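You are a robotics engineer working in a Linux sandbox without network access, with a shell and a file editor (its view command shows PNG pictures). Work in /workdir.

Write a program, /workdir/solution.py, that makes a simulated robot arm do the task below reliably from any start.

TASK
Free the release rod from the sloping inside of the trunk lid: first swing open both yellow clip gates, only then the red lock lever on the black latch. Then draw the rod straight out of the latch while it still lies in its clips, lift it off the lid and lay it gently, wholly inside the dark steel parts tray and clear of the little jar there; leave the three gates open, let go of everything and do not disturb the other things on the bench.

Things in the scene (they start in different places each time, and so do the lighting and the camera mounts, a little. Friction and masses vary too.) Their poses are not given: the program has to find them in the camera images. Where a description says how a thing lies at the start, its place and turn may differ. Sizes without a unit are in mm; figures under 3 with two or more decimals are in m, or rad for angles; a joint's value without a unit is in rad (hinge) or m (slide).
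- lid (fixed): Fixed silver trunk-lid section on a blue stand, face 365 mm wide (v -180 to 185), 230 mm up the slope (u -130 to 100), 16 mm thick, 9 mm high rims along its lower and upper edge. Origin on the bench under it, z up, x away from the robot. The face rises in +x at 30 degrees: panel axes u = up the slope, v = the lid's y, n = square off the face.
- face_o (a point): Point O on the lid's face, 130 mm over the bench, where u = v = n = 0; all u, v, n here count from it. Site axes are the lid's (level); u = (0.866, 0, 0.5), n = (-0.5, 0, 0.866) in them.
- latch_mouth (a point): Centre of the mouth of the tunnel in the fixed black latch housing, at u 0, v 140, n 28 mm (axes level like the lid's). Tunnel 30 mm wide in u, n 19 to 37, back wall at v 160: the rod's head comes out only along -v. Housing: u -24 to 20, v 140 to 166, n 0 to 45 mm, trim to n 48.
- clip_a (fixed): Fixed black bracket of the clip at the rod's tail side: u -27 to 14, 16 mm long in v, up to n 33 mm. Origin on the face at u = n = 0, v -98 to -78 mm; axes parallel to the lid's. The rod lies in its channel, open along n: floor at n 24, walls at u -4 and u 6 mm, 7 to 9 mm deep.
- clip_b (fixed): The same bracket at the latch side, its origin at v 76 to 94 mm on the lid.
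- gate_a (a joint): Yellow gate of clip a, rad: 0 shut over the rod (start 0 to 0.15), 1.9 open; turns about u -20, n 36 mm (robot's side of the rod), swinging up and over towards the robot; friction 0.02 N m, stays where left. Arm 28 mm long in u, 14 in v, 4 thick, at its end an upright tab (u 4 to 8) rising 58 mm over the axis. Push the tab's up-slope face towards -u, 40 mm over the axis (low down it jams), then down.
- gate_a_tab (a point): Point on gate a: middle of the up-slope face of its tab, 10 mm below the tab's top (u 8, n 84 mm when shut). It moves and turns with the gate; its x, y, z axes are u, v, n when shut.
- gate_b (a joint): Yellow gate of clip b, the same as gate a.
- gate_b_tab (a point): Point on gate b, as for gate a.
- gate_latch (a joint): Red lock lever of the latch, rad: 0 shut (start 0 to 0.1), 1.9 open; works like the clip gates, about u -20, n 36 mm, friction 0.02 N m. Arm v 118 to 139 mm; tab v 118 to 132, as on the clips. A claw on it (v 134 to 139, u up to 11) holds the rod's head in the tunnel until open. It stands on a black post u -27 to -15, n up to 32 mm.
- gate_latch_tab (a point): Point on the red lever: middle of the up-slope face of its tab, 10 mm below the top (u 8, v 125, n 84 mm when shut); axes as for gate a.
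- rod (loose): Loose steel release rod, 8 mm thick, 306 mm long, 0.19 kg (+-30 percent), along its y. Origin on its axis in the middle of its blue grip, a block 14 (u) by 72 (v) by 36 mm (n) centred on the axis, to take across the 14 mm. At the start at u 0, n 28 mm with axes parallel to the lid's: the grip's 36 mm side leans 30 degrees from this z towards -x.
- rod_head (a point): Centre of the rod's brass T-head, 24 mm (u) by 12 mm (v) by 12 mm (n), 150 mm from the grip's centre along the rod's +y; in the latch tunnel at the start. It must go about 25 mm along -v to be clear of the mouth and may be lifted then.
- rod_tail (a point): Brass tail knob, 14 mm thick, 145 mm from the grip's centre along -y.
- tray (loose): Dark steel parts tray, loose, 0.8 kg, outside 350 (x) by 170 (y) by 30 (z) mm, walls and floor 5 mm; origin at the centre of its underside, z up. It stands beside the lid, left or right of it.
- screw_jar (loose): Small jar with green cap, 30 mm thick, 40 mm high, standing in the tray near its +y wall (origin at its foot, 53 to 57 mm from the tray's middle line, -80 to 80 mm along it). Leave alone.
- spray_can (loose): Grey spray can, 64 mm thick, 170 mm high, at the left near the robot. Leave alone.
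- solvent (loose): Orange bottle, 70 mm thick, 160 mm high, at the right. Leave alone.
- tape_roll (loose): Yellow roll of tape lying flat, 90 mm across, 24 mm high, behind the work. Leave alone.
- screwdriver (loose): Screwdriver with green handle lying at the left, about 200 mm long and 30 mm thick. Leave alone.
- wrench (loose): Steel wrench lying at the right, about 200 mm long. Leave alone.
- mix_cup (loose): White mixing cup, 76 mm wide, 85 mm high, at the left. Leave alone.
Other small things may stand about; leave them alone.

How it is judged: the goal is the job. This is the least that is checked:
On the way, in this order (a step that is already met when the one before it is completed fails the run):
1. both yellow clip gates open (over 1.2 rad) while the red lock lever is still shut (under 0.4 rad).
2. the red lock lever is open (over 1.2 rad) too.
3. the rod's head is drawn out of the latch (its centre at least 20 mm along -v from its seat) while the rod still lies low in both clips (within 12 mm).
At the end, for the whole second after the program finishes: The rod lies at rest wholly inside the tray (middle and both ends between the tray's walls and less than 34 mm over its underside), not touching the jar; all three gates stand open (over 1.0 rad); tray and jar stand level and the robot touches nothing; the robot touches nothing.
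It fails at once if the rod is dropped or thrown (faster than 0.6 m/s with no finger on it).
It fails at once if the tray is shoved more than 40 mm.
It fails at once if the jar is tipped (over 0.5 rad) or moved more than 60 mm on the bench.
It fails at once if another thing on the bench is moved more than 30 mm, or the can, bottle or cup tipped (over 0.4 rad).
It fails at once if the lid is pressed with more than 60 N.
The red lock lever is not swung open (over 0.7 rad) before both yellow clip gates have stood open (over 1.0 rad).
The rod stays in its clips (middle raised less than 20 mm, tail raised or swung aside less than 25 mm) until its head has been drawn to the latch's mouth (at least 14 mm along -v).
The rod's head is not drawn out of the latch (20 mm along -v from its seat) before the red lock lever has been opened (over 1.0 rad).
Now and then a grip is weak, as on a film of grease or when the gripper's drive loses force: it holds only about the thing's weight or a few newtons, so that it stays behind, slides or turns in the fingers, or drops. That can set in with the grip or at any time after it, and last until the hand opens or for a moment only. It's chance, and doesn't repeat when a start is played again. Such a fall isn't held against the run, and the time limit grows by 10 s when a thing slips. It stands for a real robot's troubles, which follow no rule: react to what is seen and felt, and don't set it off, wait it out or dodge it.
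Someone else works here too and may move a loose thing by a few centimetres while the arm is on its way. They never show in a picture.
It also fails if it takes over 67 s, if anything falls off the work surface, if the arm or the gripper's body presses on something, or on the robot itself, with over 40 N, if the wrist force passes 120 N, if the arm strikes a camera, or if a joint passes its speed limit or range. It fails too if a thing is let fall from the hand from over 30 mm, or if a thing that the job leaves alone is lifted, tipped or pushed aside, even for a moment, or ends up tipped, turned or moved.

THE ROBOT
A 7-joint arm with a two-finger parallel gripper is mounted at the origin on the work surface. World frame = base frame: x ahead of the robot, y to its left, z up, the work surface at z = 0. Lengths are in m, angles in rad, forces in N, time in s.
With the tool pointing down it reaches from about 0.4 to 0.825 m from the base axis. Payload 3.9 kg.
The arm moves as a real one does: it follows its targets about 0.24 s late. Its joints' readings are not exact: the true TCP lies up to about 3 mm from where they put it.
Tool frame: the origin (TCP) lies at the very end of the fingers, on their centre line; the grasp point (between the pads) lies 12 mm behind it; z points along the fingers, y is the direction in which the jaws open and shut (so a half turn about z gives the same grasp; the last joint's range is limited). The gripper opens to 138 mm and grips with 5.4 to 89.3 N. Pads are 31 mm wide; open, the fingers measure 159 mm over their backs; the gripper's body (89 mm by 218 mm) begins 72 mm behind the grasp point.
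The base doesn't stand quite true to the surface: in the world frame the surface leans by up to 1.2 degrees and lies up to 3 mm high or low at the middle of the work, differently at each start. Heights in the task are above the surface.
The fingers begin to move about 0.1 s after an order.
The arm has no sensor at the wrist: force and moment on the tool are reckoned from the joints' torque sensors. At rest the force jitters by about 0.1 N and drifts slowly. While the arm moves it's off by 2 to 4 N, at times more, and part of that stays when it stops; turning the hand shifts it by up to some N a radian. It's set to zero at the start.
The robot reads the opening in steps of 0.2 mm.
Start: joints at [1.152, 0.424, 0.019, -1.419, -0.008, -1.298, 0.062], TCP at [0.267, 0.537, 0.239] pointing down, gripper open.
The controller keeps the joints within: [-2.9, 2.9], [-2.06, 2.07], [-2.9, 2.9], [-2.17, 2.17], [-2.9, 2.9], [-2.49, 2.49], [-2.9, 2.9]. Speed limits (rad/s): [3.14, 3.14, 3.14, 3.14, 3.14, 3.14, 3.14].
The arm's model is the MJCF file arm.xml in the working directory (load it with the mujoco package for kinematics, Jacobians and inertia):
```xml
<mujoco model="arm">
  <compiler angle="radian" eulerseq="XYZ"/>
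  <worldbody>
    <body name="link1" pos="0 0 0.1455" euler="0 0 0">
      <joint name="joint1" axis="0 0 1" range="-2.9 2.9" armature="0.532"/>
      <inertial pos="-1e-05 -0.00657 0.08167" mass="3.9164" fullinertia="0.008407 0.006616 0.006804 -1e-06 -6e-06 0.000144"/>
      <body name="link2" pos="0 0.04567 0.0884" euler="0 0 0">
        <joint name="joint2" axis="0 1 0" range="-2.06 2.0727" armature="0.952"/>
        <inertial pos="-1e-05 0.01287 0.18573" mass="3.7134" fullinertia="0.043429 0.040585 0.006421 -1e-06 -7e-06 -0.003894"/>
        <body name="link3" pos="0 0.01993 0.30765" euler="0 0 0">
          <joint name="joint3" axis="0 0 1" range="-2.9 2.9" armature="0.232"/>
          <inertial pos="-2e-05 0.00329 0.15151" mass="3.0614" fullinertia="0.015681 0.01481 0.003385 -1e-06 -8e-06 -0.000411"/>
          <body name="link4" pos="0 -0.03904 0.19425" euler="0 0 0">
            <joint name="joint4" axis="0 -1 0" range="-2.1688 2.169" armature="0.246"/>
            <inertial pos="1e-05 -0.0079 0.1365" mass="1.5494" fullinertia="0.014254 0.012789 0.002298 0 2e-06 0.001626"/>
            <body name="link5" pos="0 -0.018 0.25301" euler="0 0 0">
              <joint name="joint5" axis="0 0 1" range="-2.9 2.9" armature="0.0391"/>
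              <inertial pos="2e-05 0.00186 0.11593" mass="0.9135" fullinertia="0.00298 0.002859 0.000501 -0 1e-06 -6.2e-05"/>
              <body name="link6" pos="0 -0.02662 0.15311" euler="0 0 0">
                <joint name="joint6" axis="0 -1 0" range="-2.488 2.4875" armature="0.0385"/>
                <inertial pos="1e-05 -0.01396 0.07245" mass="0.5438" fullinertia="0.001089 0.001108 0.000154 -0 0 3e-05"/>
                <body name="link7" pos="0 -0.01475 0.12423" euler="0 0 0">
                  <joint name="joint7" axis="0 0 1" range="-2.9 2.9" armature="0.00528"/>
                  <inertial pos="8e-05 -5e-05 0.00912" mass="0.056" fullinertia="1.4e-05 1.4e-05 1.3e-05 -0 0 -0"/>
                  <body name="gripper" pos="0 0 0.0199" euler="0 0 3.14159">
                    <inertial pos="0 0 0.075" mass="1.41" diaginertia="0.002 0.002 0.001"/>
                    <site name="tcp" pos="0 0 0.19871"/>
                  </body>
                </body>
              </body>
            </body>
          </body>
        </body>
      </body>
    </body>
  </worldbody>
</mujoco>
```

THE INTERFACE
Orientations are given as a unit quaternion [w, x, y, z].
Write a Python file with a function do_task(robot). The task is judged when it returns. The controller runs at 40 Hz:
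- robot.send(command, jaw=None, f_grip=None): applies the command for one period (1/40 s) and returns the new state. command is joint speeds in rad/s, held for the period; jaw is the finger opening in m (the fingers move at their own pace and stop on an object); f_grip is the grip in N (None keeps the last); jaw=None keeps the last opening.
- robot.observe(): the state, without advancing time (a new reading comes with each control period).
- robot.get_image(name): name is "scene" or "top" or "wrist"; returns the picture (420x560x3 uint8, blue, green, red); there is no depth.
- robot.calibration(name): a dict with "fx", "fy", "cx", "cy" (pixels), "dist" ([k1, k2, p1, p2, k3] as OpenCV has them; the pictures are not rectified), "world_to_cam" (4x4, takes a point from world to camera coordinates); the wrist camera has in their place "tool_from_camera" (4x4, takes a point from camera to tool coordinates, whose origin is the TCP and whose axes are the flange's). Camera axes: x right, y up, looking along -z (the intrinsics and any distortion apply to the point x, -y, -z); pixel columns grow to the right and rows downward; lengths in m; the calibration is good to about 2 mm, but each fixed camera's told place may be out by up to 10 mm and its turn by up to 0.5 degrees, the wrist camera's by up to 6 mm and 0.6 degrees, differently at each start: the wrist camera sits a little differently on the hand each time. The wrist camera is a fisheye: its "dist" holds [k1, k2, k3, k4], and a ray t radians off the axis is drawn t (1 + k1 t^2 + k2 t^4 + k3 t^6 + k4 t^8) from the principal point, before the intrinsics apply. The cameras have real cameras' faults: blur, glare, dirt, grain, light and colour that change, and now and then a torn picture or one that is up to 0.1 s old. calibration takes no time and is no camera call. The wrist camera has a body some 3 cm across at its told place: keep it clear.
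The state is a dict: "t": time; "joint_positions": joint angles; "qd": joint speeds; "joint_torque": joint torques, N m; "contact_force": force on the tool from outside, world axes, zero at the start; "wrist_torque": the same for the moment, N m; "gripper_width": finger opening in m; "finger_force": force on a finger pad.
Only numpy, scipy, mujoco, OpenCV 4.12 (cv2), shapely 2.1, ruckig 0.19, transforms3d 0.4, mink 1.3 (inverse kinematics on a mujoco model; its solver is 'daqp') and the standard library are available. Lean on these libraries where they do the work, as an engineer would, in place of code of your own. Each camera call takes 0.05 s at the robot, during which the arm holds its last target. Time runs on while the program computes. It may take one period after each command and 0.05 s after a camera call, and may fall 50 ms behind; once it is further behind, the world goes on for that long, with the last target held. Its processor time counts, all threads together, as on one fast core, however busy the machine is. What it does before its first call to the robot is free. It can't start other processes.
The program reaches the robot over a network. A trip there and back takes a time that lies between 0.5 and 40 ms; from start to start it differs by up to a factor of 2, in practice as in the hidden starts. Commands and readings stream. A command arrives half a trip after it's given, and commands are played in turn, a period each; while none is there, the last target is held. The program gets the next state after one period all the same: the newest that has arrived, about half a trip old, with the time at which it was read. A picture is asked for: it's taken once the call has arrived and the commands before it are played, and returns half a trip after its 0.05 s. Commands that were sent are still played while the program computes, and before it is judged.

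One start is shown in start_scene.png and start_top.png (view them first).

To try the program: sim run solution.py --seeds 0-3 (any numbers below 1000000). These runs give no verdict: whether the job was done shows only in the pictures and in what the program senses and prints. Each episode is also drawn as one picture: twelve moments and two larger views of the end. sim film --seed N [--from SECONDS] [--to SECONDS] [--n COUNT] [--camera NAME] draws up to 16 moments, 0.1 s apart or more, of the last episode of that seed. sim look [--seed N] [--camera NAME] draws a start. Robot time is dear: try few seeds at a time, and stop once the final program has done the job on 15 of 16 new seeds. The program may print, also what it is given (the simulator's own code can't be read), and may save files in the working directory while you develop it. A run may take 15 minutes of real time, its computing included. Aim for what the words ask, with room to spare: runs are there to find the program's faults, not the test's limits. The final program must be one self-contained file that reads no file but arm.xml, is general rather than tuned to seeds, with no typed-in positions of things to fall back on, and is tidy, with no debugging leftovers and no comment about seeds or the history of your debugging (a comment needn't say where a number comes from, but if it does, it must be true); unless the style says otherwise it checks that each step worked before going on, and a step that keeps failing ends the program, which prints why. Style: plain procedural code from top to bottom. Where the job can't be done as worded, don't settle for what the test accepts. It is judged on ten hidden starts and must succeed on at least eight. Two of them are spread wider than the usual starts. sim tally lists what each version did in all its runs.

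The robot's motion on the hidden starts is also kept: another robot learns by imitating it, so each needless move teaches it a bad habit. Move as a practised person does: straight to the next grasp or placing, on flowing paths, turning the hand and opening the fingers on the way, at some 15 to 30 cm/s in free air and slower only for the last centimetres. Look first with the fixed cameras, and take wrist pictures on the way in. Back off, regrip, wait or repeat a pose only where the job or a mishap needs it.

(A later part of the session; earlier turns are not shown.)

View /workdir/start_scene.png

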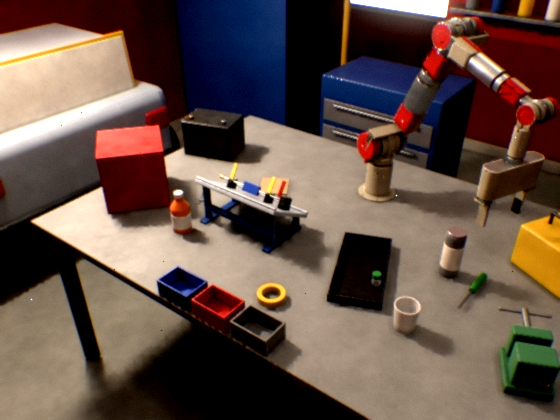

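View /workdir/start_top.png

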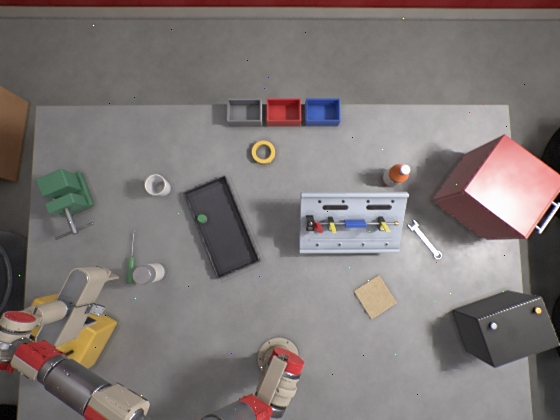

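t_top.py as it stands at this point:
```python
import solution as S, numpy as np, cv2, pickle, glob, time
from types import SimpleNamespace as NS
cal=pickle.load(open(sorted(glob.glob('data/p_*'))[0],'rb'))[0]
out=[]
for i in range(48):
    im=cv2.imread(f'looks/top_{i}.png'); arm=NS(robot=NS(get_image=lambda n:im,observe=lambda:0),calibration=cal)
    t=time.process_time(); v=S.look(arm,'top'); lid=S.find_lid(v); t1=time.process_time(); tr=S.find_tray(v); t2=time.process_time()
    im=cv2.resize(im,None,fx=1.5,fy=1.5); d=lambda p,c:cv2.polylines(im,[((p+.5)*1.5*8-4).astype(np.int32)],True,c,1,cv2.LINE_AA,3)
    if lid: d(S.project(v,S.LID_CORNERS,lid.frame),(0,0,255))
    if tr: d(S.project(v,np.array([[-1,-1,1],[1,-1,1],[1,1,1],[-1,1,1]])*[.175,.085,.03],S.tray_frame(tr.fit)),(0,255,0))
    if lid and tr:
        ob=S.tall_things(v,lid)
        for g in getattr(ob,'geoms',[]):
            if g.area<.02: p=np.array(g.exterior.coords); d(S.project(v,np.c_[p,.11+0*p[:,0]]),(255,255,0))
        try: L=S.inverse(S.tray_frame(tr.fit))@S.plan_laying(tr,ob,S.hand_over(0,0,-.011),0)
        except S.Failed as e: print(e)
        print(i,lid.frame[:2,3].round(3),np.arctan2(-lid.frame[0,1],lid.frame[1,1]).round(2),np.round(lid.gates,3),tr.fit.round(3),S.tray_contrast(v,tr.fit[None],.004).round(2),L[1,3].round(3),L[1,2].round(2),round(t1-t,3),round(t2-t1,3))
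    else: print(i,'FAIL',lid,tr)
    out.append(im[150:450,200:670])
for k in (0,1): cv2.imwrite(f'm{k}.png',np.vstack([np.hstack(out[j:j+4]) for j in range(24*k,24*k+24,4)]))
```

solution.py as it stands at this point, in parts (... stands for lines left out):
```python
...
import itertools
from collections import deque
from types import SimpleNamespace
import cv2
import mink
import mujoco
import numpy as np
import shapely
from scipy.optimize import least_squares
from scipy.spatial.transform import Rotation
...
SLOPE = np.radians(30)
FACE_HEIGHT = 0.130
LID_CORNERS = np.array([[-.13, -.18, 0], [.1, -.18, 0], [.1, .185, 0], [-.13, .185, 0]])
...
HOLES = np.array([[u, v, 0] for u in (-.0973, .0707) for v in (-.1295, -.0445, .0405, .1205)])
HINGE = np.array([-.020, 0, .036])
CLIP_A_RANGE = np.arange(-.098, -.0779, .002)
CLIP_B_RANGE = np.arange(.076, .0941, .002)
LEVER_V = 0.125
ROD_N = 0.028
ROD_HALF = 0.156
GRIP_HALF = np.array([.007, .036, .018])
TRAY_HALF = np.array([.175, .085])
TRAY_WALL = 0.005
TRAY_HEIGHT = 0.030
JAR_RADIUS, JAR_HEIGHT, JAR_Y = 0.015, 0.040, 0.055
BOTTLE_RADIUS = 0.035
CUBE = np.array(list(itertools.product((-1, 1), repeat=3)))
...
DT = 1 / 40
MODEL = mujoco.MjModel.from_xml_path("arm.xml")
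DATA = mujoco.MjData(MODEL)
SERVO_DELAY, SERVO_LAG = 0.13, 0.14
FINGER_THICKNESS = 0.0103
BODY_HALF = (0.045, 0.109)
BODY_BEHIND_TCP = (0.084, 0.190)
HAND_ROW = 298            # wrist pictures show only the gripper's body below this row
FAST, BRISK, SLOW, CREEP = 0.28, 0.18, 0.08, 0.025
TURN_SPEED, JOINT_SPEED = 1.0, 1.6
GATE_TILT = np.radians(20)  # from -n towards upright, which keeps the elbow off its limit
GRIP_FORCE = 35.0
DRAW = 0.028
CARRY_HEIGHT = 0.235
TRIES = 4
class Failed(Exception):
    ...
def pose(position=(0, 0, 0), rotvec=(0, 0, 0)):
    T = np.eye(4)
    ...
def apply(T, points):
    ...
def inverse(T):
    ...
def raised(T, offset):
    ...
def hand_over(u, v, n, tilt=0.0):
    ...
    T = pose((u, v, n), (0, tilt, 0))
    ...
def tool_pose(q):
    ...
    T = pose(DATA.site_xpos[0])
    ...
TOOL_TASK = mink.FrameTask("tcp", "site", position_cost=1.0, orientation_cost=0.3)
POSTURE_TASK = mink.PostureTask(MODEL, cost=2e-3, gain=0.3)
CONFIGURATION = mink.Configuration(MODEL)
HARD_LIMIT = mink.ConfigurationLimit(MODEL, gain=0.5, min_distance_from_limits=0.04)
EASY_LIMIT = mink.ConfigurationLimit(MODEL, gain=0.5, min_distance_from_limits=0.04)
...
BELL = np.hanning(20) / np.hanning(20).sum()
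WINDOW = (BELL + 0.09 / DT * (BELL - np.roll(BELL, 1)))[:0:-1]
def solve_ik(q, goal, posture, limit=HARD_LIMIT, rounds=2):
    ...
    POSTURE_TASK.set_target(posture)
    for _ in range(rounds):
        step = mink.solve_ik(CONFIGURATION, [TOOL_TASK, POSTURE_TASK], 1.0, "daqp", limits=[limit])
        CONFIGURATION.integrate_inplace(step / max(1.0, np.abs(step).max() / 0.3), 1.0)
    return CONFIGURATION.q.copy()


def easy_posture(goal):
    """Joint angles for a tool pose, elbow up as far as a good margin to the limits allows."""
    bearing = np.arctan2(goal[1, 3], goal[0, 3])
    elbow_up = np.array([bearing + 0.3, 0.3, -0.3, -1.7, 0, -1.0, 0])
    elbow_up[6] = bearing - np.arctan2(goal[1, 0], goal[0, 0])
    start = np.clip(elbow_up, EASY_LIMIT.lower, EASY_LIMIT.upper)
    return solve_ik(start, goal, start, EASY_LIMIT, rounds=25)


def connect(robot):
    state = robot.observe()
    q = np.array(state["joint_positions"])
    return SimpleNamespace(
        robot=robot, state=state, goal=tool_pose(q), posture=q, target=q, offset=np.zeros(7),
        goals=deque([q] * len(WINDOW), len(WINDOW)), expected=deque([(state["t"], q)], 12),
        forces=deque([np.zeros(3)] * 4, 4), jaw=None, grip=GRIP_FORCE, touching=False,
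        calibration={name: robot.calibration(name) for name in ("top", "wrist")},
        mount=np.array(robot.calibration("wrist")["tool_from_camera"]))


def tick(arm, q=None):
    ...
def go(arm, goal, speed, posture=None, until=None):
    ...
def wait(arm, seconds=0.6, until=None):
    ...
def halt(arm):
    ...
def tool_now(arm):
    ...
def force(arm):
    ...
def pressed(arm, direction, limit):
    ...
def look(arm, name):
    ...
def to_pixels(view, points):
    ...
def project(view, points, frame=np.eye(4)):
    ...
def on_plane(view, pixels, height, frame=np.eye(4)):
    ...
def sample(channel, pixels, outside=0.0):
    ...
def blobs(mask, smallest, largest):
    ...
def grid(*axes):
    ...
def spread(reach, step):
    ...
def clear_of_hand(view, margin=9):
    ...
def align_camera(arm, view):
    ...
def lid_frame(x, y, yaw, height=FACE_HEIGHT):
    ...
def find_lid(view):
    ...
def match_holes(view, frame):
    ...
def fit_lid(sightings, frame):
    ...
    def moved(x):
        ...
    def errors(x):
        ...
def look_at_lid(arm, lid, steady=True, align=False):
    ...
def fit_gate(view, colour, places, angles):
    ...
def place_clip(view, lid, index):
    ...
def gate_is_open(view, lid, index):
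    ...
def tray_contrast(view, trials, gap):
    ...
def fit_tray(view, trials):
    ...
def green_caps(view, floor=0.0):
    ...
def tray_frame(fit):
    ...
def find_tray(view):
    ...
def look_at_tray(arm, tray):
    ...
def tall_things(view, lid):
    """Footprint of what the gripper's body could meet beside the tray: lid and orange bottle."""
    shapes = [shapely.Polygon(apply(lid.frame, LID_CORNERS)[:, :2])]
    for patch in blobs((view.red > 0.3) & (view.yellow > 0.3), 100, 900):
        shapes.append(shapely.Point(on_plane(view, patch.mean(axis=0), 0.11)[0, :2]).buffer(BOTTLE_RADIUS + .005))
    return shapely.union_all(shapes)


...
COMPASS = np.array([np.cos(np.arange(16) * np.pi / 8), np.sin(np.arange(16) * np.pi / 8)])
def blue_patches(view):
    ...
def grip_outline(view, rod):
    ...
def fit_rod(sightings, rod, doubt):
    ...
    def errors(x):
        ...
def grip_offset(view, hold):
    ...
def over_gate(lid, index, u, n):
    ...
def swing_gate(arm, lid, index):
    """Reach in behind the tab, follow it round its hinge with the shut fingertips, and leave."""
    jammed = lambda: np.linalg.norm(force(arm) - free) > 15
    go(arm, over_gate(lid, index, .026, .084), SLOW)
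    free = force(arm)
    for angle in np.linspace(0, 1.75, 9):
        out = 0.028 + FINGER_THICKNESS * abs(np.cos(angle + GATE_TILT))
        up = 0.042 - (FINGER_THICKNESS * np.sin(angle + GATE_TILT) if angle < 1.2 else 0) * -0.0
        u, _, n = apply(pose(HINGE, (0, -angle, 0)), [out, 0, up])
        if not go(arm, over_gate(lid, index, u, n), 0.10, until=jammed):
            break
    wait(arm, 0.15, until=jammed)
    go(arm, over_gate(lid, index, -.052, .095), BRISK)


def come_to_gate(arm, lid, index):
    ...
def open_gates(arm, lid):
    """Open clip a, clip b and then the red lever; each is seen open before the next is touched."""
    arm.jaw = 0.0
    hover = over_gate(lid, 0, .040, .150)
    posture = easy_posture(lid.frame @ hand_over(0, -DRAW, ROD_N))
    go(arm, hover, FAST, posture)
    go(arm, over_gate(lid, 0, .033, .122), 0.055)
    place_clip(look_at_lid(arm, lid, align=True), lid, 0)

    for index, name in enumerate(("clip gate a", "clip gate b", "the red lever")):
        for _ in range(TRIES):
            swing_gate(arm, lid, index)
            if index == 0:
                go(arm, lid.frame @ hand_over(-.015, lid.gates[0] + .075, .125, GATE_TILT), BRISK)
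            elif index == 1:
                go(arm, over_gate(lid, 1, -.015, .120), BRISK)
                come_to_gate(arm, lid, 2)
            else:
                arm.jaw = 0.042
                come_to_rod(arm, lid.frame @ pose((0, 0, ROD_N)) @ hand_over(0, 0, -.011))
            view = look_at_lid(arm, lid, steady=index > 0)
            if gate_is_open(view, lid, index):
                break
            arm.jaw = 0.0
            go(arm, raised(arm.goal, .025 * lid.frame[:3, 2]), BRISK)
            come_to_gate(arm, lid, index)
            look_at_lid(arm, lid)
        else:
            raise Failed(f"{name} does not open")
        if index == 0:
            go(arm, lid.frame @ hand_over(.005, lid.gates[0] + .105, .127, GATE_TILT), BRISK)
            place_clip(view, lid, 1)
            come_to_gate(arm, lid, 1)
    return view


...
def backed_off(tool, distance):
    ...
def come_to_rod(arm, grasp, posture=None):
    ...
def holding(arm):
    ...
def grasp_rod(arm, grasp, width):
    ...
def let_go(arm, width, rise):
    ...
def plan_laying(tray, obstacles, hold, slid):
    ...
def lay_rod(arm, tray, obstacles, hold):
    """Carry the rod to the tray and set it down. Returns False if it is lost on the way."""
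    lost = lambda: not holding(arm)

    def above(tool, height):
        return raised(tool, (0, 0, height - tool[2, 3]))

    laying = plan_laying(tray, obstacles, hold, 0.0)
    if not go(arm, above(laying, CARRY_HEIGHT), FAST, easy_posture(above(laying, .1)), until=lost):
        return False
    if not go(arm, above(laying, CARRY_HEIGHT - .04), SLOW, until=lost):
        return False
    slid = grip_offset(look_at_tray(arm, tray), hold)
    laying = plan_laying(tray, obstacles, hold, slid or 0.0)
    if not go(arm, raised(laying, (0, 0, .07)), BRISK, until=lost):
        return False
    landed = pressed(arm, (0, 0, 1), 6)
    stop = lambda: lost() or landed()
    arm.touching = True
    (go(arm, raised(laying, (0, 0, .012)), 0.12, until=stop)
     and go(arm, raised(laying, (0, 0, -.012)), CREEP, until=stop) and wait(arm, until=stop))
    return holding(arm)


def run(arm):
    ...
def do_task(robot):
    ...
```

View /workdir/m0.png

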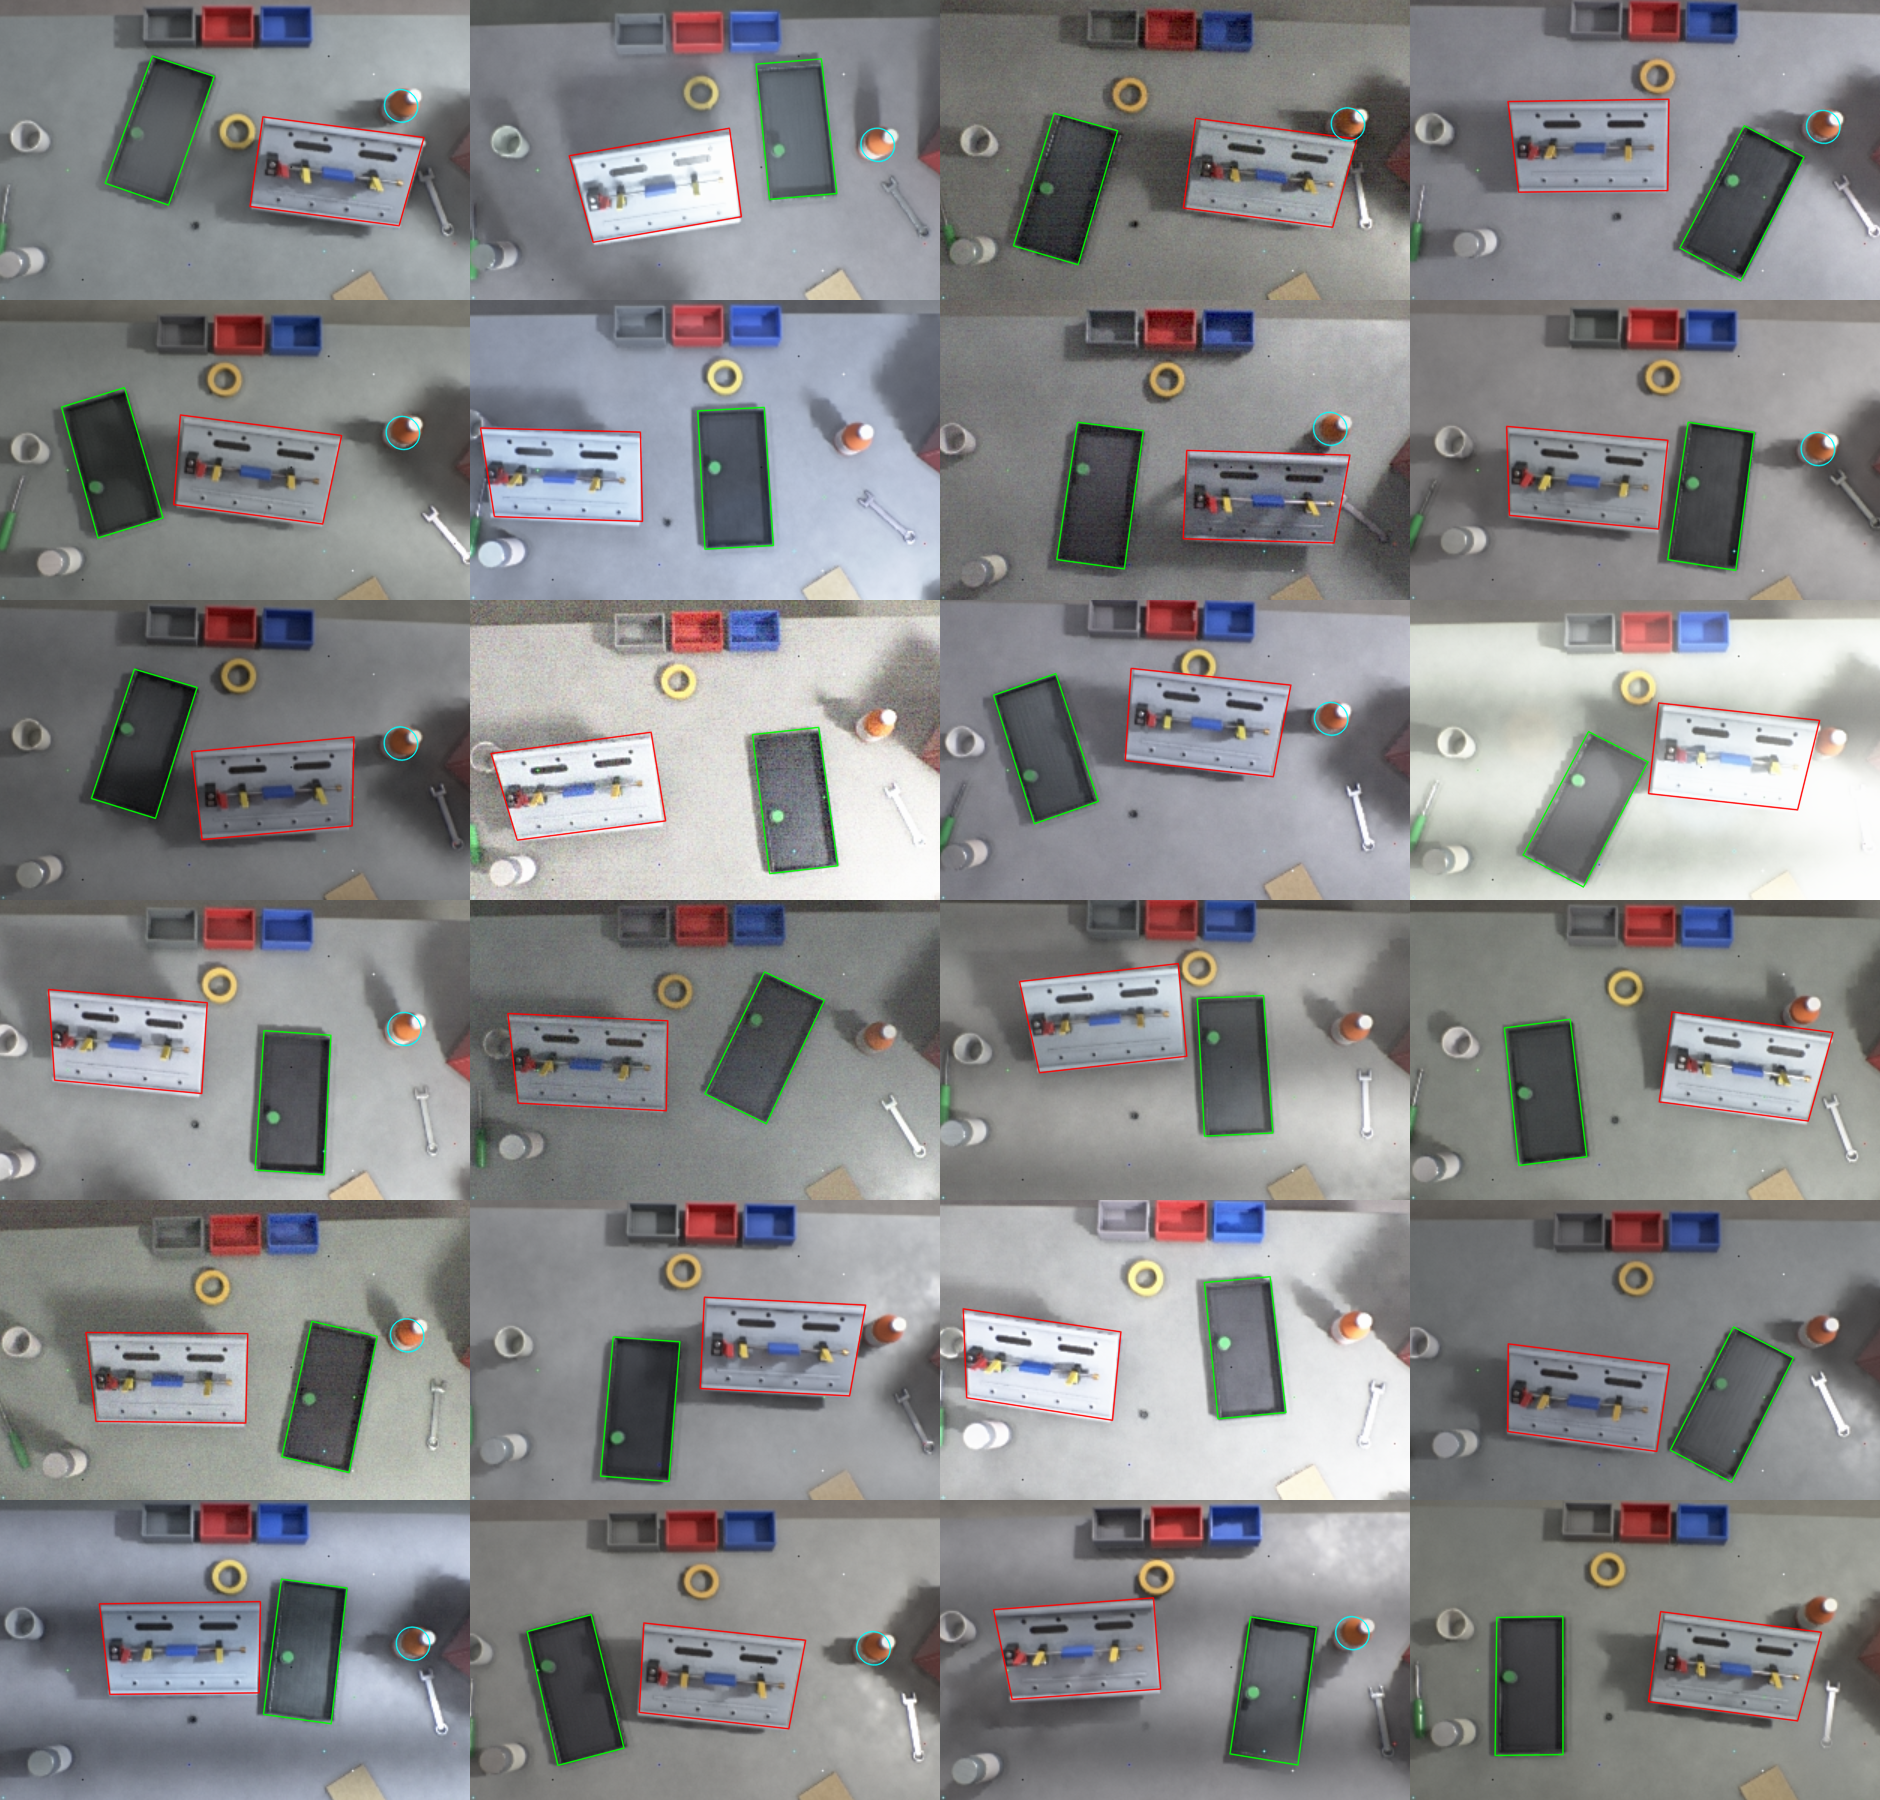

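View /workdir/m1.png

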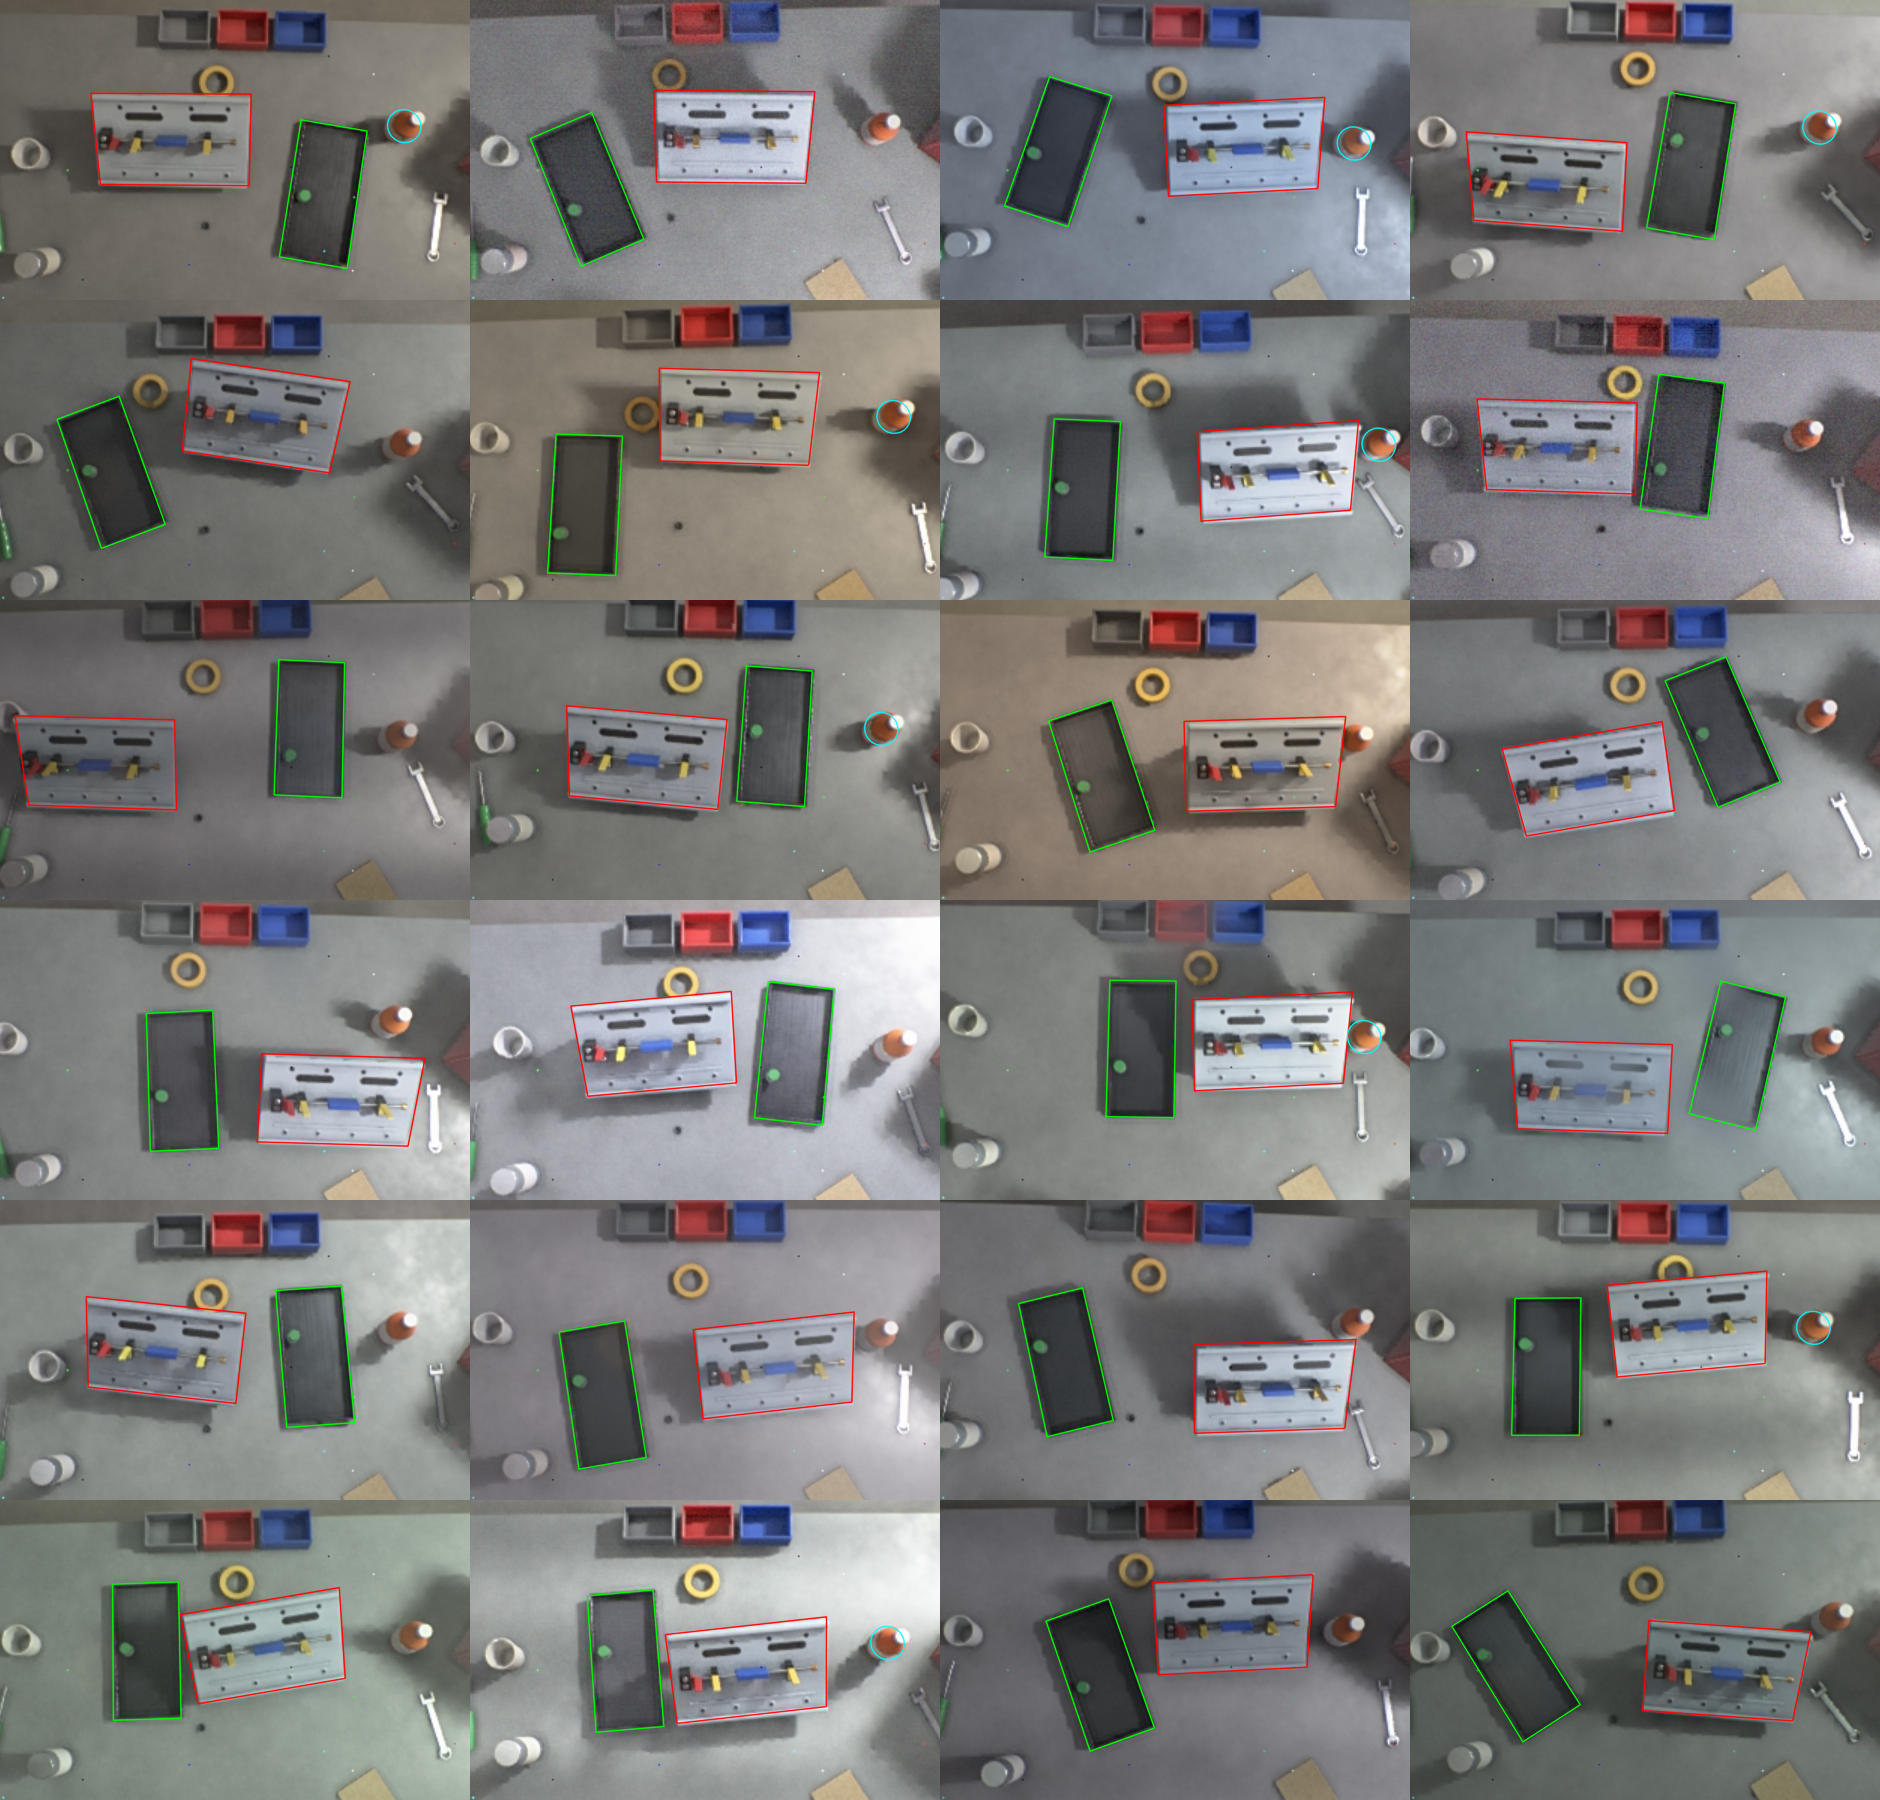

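```bash
cd /workdir; python - <<'E'
s=open('solution.py').read()
s=s.replace("""        up = 0.042 - (FINGER_THICKNESS * np.sin(angle + GATE_TILT) if angle < 1.2 else 0) * -0.0
""","").replace("[out, 0, up]","[out, 0, 0.040]")
s=s.replace("(view.red > 0.3) & (view.yellow > 0.3), 100, 900","(view.red > 0.25) & (view.yellow > 0.12), 60, 900")
open('solution.py','w').write(s)
E
python t_top.py >/dev/null
cat > t_kin.py <<'E'
import solution as S, numpy as np, time, shapely
from types import SimpleNamespace as NS
np.set_printoptions(precision=2,suppress=True,linewidth=170)
class R:
    def __init__(s): s.q=np.array([1.152,0.424,0.019,-1.419,-0.008,-1.298,0.062]); s.tg=[s.q.copy()]*5; s.t=0; s.qd=0*s.q; s.log=[]
    def observe(s): return dict(t=s.t,joint_positions=s.q.copy(),qd=s.qd,contact_force=np.zeros(3),gripper_width=.014)
    def calibration(s,n): return {'tool_from_camera':np.eye(4)}
    def send(s,c,jaw=None,f_grip=None):
        s.tg.append(s.tg[-1]+c/40); s.qd=(s.tg[-5]-s.q)/.15; s.q=s.q+s.qd/40; s.t+=.025; s.log.append((s.q,c,np.linalg.norm(S.tool_pose(A.goals[-1])[:3,3]-A.goal[:3,3]))); return s.observe()
rng=np.random.default_rng(0)
for x,y,yaw in [(x,y,yaw) for x in (.46,.5,.58,.72) for y in (-.32,-.1,.07,.3) for yaw in (-.25,.25)]:
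    lid=NS(frame=S.lid_frame(x,y,yaw),gates=[-.098,.09,.125]); tf=np.array([rng.uniform(.45,.7),y-np.sign(y)*.42,0,rng.uniform(-.6,.6)])
    tray=NS(fit=tf,jar=S.apply(S.tray_frame(tf),[0,.055,.04]))
    S.look=lambda *a:None; S.find_lid=lambda v:lid; S.find_tray=lambda v:tray; S.tall_things=lambda *a:shapely.Point(5,5)
    S.look_at_lid=lambda *a,**k:NS(lid=lid.frame); S.place_clip=lambda *a:0; S.gate_is_open=lambda *a:True
    S.fit_rod=lambda s,r,d:(r,0); S.grip_outline=lambda *a:0; S.grip_offset=lambda *a:0; S.look_at_tray=lambda *a:0
    r=R(); A=S.connect(r); t=time.process_time()
    try: S.run(A)
    except S.Failed as e: print(e)
    Q=np.array([l[0] for l in r.log]); C=np.array([l[1] for l in r.log]); e=np.array([l[2] for l in r.log])
    print(x,y,yaw,'T %.1f cpu/step %.1fms err %.1f'%(r.t,(time.process_time()-t)/len(Q)*1e3,e.max()*1e3),'margin',(S.MODEL.jnt_range[:,1]-abs(Q).max(0)).min().round(2),'v',abs(C).max().round(2),'travel',abs(np.diff(Q,axis=0)).sum().round(1),Q[int(len(Q)*.55)])
E
python t_kin.py
```

```text
0.46 -0.32 -0.25 T 23.7 cpu/step 0.3ms err 4.7 margin 0.06 v 1.5 travel 24.5 [-0.82  0.02  0.08 -2.07  0.41 -0.63 -2.34]
0.46 -0.32 0.25 T 26.3 cpu/step 0.2ms err 3.0 margin 0.04 v 1.51 travel 41.6 [-2.18  0.15  1.49 -2.03  0.37 -0.83 -2.75]
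the arm cannot reach [ 0.44 -0.1   0.16]
0.46 -0.1 -0.25 T 13.2 cpu/step 0.3ms err 20.0 margin 0.04 v 1.45 travel 16.9 [ 1.02  0.72 -1.54 -1.75  0.8  -1.26 -1.98]
0.46 -0.1 0.25 T 25.3 cpu/step 0.2ms err 4.7 margin 0.04 v 1.65 travel 37.3 [ 1.05  0.24 -1.55 -2.06  0.79 -0.84 -2.75]
the arm cannot reach [0.45 0.04 0.14]
0.46 0.07 -0.25 T 14.1 cpu/step 0.3ms err 19.6 margin 0.04 v 1.48 travel 15.9 [ 1.27  1.23 -1.86 -1.82  1.23 -1.58 -1.95]
0.46 0.07 0.25 T 23.1 cpu/step 0.3ms err 5.1 margin 0.04 v 1.5 travel 29.7 [ 1.25  0.78 -1.68 -2.13  1.34 -1.05 -2.84]
0.46 0.3 -0.25 T 21.0 cpu/step 0.3ms err 0.0 margin 0.15 v 1.09 travel 18.5 [ 1.54  0.46 -0.73 -1.94 -0.29 -0.64 -0.21]
0.46 0.3 0.25 T 21.5 cpu/step 0.3ms err 0.0 margin 0.13 v 1.44 travel 22.2 [ 1.62  0.52 -1.06 -2.01  0.54 -0.42 -1.53]
0.5 -0.32 -0.25 T 23.5 cpu/step 0.3ms err 3.5 margin 0.15 v 1.49 travel 23.2 [-0.69  0.06  0.03 -2.01  0.34 -0.63 -2.22]
0.5 -0.32 0.25 T 24.6 cpu/step 0.3ms err 2.9 margin 0.04 v 1.44 travel 33.1 [-1.96  0.18  1.33 -1.97  0.3  -0.83 -2.66]
0.5 -0.1 -0.25 T 23.9 cpu/step 0.2ms err 5.6 margin 0.09 v 1.57 travel 27.8 [ 1.    0.55 -1.41 -2.07  1.02 -0.64 -2.32]
0.5 -0.1 0.25 T 23.9 cpu/step 0.2ms err 4.6 margin 0.04 v 1.48 travel 29.3 [-0.29 -0.04 -0.12 -2.11  0.48 -0.71 -2.54]
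0.5 0.07 -0.25 T 21.8 cpu/step 0.3ms err 3.5 margin 0.1 v 1.5 travel 25.5 [ 1.36  1.08 -1.86 -2.    1.26 -1.15 -2.09]
0.5 0.07 0.25 T 21.9 cpu/step 0.3ms err 3.5 margin 0.06 v 1.53 travel 26.7 [ 1.42  0.36 -1.44 -2.08  0.81 -0.63 -2.32]
0.5 0.3 -0.25 T 20.8 cpu/step 0.3ms err 0.0 margin 0.21 v 1.06 travel 17.0 [ 1.45  0.46 -0.7  -1.87 -0.27 -0.68 -0.29]
0.5 0.3 0.25 T 21.3 cpu/step 0.3ms err 0.0 margin 0.13 v 1.25 travel 19.5 [ 1.36  0.36 -0.73 -2.01  0.02 -0.39 -1.11]
0.58 -0.32 -0.25 T 23.4 cpu/step 0.3ms err 3.5 margin 0.24 v 1.42 travel 21.3 [-0.44  0.2  -0.11 -1.85  0.27 -0.64 -2.05]
0.58 -0.32 0.25 T 24.2 cpu/step 0.2ms err 2.6 margin 0.16 v 1.44 travel 26.5 [-1.5   0.3   0.99 -1.84  0.17 -0.78 -2.5 ]
0.58 -0.1 -0.25 T 22.3 cpu/step 0.3ms err 3.5 margin 0.13 v 1.32 travel 20.2 [ 0.45  0.11 -0.5  -2.03 -0.11 -0.51 -1.27]
0.58 -0.1 0.25 T 23.4 cpu/step 0.2ms err 2.8 margin 0.06 v 1.57 travel 24.7 [-0.71  0.09  0.45 -2.06  0.4  -0.58 -2.39]
0.58 0.07 -0.25 T 21.6 cpu/step 0.3ms err 0.0 margin 0.13 v 1.04 travel 19.6 [ 1.11  0.27 -0.8  -1.98 -0.2  -0.55 -0.8 ]
0.58 0.07 0.25 T 22.2 cpu/step 0.2ms err 0.0 margin 0.11 v 1.5 travel 20.1 [ 0.32  0.11 -0.2  -2.06  0.19 -0.47 -1.84]
0.58 0.3 -0.25 T 20.9 cpu/step 0.3ms err 0.0 margin 0.36 v 0.93 travel 15.8 [ 1.25  0.5  -0.62 -1.73 -0.22 -0.71 -0.43]
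0.58 0.3 0.25 T 21.2 cpu/step 0.3ms err 0.0 margin 0.26 v 1.06 travel 16.4 [ 1.04  0.34 -0.48 -1.89 -0.07 -0.47 -1.14]
0.72 -0.32 -0.25 T 23.3 cpu/step 0.3ms err 0.0 margin 0.22 v 1.37 travel 20.0 [-0.26  0.44 -0.13 -1.52  0.14 -0.79 -1.76]
0.72 -0.32 0.25 T 24.3 cpu/step 0.3ms err 2.6 margin 0.37 v 1.53 travel 23.1 [-0.93  0.47  0.51 -1.48  0.16 -0.86 -2.41]
0.72 -0.1 -0.25 T 23.0 cpu/step 0.3ms err 2.9 margin 0.44 v 1.46 travel 19.2 [ 0.22  0.37 -0.31 -1.73  0.02 -0.56 -1.38]
0.72 -0.1 0.25 T 23.9 cpu/step 0.2ms err 2.6 margin 0.49 v 1.52 travel 21.2 [-0.21  0.39 -0.03 -1.67  0.41 -0.65 -2.33]
0.72 0.07 -0.25 T 21.9 cpu/step 0.3ms err 0.0 margin 0.45 v 0.7 travel 16.1 [ 0.66  0.43 -0.47 -1.68 -0.1  -0.62 -0.99]
0.72 0.07 0.25 T 22.8 cpu/step 0.3ms err 0.0 margin 0.43 v 1.46 travel 18.0 [ 0.19  0.36 -0.12 -1.73  0.24 -0.55 -1.9 ]
0.72 0.3 -0.25 T 21.4 cpu/step 0.3ms err 0.0 margin 0.42 v 1.11 travel 16.4 [ 0.93  0.64 -0.46 -1.43 -0.16 -0.78 -0.62]
0.72 0.3 0.25 T 21.6 cpu/step 0.3ms err 0.0 margin 0.24 v 1.18 travel 16.3 [ 0.71  0.49 -0.29 -1.58  0.03 -0.58 -1.35]
```

```bash
cd /workdir; python - <<'E'
s=open('solution.py').read()
a=s.index("def easy_posture"); b=s.index("def connect")
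s=s[:a]+'''def choose_posture(arm, goals):
    """The elbow posture that serves some tool poses with little motion and room to the limits."""
    bearing = np.arctan2(goals[-1][1, 3], goals[-1][0, 3])
    heading = np.arctan2(goals[-1][1, 0], goals[-1][0, 0])
    costs, postures = [], []
    for swivel, twist in ((-.5, 0), (0, 0), (.5, 0), (1, 0), (1.6, 0), (1, 1.2), (1.6, 1.2)):
        guess = np.array([bearing + swivel, .3 + twist / 2, -swivel, -1.8, twist, -.9, bearing - heading])
        guess = np.clip(guess, EASY_LIMIT.lower, EASY_LIMIT.upper)
        posture = solve_ik(guess, goals[-1], guess, EASY_LIMIT, rounds=14)
        path = np.array([solve_ik(posture, goal, posture, rounds=7) for goal in goals])
        miss = sum(np.abs(tool_pose(q) - goal).max() for q, goal in zip(path, goals))
        crowding = np.clip(np.abs(path) - EASY_LIMIT.upper, 0, None) / (HARD_LIMIT.upper - EASY_LIMIT.upper)
        costs.append(np.linalg.norm(path[0] - arm.goals[-1]) + np.abs(np.diff(path, axis=0)).sum()
                     + 0.5 * abs(posture[2]) + 2 * (crowding ** 2).sum() + 200 * miss)
        postures.append(posture)
    return postures[np.argmin(costs)]


'''+s[b:]
s=s.replace("posture = easy_posture(lid.frame @ hand_over(0, -DRAW, ROD_N))","""posture = choose_posture(arm, [hover, over_gate(lid, 0, -.065, .055), over_gate(lid, 2, -.065, .055),
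                                   lid.frame @ hand_over(0, -DRAW / 2, ROD_N - .011)])""")
s=s.replace("easy_posture(above(laying, .1))","choose_posture(arm, [above(laying, CARRY_HEIGHT), laying])")
open('solution.py','w').write(s)
E
sed -i 's/(.46,.5,.58,.72)/(.47,.5,.54,.7)/' t_kin.py; python t_kin.py
```

```text
0.47 -0.32 -0.25 T 23.7 cpu/step 0.3ms err 4.6 margin 0.09 v 1.54 travel 23.8 [-0.73  0.04  0.01 -2.05  0.4  -0.63 -2.32]
0.47 -0.32 0.25 T 25.9 cpu/step 0.3ms err 2.9 margin 0.04 v 1.51 travel 38.2 [-2.08  0.16  1.4  -2.02  0.35 -0.82 -2.73]
0.47 -0.1 -0.25 T 23.0 cpu/step 0.3ms err 6.1 margin 0.04 v 1.62 travel 27.7 [ 1.19  0.65 -1.74 -2.1   1.05 -0.85 -2.35]
0.47 -0.1 0.25 T 25.6 cpu/step 0.2ms err 10.0 margin 0.04 v 1.62 travel 35.6 [ 0.71 -0.11 -0.82 -2.13  0.09 -0.73 -2.  ]
0.47 0.07 -0.25 T 21.8 cpu/step 0.3ms err 3.5 margin 0.04 v 1.39 travel 24.2 [ 1.53  0.95 -1.8  -2.06  1.11 -0.97 -1.96]
0.47 0.07 0.25 T 22.9 cpu/step 0.3ms err 3.5 margin 0.04 v 1.43 travel 28.8 [ 1.29  0.64 -1.55 -2.13  1.25 -0.85 -2.75]
0.47 0.3 -0.25 T 21.1 cpu/step 0.3ms err 0.0 margin 0.12 v 0.97 travel 17.4 [ 1.32  0.36 -0.47 -1.97 -0.51 -0.69 -0.05]
0.47 0.3 0.25 T 21.5 cpu/step 0.3ms err 0.0 margin 0.12 v 1.34 travel 21.3 [ 1.54  0.45 -0.93 -2.02  0.31 -0.38 -1.33]
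0.5 -0.32 -0.25 T 23.5 cpu/step 0.3ms err 3.5 margin 0.12 v 1.52 travel 22.8 [-0.84  0.04  0.18 -2.03  0.33 -0.62 -2.21]
0.5 -0.32 0.25 T 24.5 cpu/step 0.3ms err 2.8 margin 0.04 v 1.45 travel 31.8 [-1.93  0.18  1.3  -1.97  0.31 -0.83 -2.67]
0.5 -0.1 -0.25 T 23.9 cpu/step 0.3ms err 5.6 margin 0.09 v 1.56 travel 28.1 [ 1.02  0.57 -1.45 -2.07  1.03 -0.67 -2.32]
0.5 -0.1 0.25 T 23.8 cpu/step 0.3ms err 4.6 margin 0.04 v 1.47 travel 28.1 [-0.18 -0.01 -0.22 -2.1   0.49 -0.69 -2.55]
0.5 0.07 -0.25 T 21.7 cpu/step 0.3ms err 3.5 margin 0.1 v 1.4 travel 23.5 [ 1.47  0.9  -1.71 -2.01  1.08 -0.91 -1.92]
0.5 0.07 0.25 T 21.9 cpu/step 0.3ms err 3.5 margin 0.06 v 1.53 travel 26.5 [ 1.42  0.37 -1.45 -2.07  0.83 -0.63 -2.34]
0.5 0.3 -0.25 T 20.8 cpu/step 0.3ms err 0.0 margin 0.16 v 1.01 travel 16.5 [ 1.24  0.35 -0.4  -1.92 -0.51 -0.73 -0.09]
0.5 0.3 0.25 T 21.3 cpu/step 0.3ms err 0.0 margin 0.12 v 1.23 travel 19.1 [ 1.32  0.34 -0.67 -2.02 -0.06 -0.39 -1.04]
0.54 -0.32 -0.25 T 23.3 cpu/step 0.3ms err 3.5 margin 0.12 v 1.42 travel 23.1 [-1.03  0.06  0.49 -2.01  0.2  -0.62 -2.01]
0.54 -0.32 0.25 T 24.2 cpu/step 0.3ms err 2.6 margin 0.07 v 1.44 travel 27.6 [-1.69  0.26  1.13 -1.92  0.21 -0.78 -2.56]
0.54 -0.1 -0.25 T 22.1 cpu/step 0.3ms err 0.0 margin 0.13 v 1.76 travel 23.9 [ 1.11  0.41 -1.37 -1.99  0.63 -0.62 -1.9 ]
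0.54 -0.1 0.25 T 23.4 cpu/step 0.3ms err 2.9 margin 0.05 v 1.65 travel 24.9 [-0.45  0.06  0.11 -2.09  0.5  -0.61 -2.52]
0.54 0.07 -0.25 T 21.6 cpu/step 0.3ms err 0.0 margin 0.12 v 1.27 travel 21.8 [ 1.47  0.5  -1.3  -1.98  0.4  -0.58 -1.3 ]
0.54 0.07 0.25 T 22.2 cpu/step 0.3ms err 0.0 margin 0.12 v 1.3 travel 24.7 [ 1.07  0.25 -1.03 -2.03  0.59 -0.53 -2.16]
0.54 0.3 -0.25 T 20.8 cpu/step 0.3ms err 0.0 margin 0.3 v 1.19 travel 16.5 [ 1.42  0.53 -0.77 -1.78 -0.13 -0.69 -0.46]
0.54 0.3 0.25 T 21.1 cpu/step 0.3ms err 0.0 margin 0.16 v 1.12 travel 16.5 [ 1.06  0.27 -0.41 -1.99 -0.25 -0.45 -0.94]
0.7 -0.32 -0.25 T 23.2 cpu/step 0.3ms err 0.0 margin 0.17 v 1.28 travel 20.0 [-0.63  0.35  0.38 -1.66 -0.16 -0.77 -1.53]
0.7 -0.32 0.25 T 24.4 cpu/step 0.3ms err 2.6 margin 0.36 v 1.5 travel 22.8 [-0.98  0.45  0.55 -1.54  0.16 -0.84 -2.43]
0.7 -0.1 -0.25 T 22.9 cpu/step 0.3ms err 2.9 margin 0.36 v 1.42 travel 18.9 [ 0.1   0.3  -0.16 -1.81 -0.12 -0.54 -1.27]
0.7 -0.1 0.25 T 23.8 cpu/step 0.3ms err 2.6 margin 0.33 v 1.45 travel 22.3 [-0.66  0.31  0.55 -1.83  0.08 -0.56 -2.05]
0.7 0.07 -0.25 T 21.8 cpu/step 0.3ms err 0.0 margin 0.37 v 0.72 travel 16.0 [ 0.57  0.35 -0.33 -1.76 -0.26 -0.61 -0.85]
0.7 0.07 0.25 T 22.8 cpu/step 0.3ms err 0.0 margin 0.29 v 1.43 travel 18.5 [-0.2   0.27  0.38 -1.88 -0.09 -0.49 -1.61]
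0.7 0.3 -0.25 T 21.3 cpu/step 0.3ms err 0.0 margin 0.37 v 0.99 travel 16.7 [ 1.01  0.65 -0.57 -1.46 -0.08 -0.76 -0.67]
0.7 0.3 0.25 T 21.6 cpu/step 0.3ms err 0.0 margin 0.2 v 1.17 travel 15.4 [ 0.64  0.43 -0.15 -1.66 -0.13 -0.56 -1.22]
```

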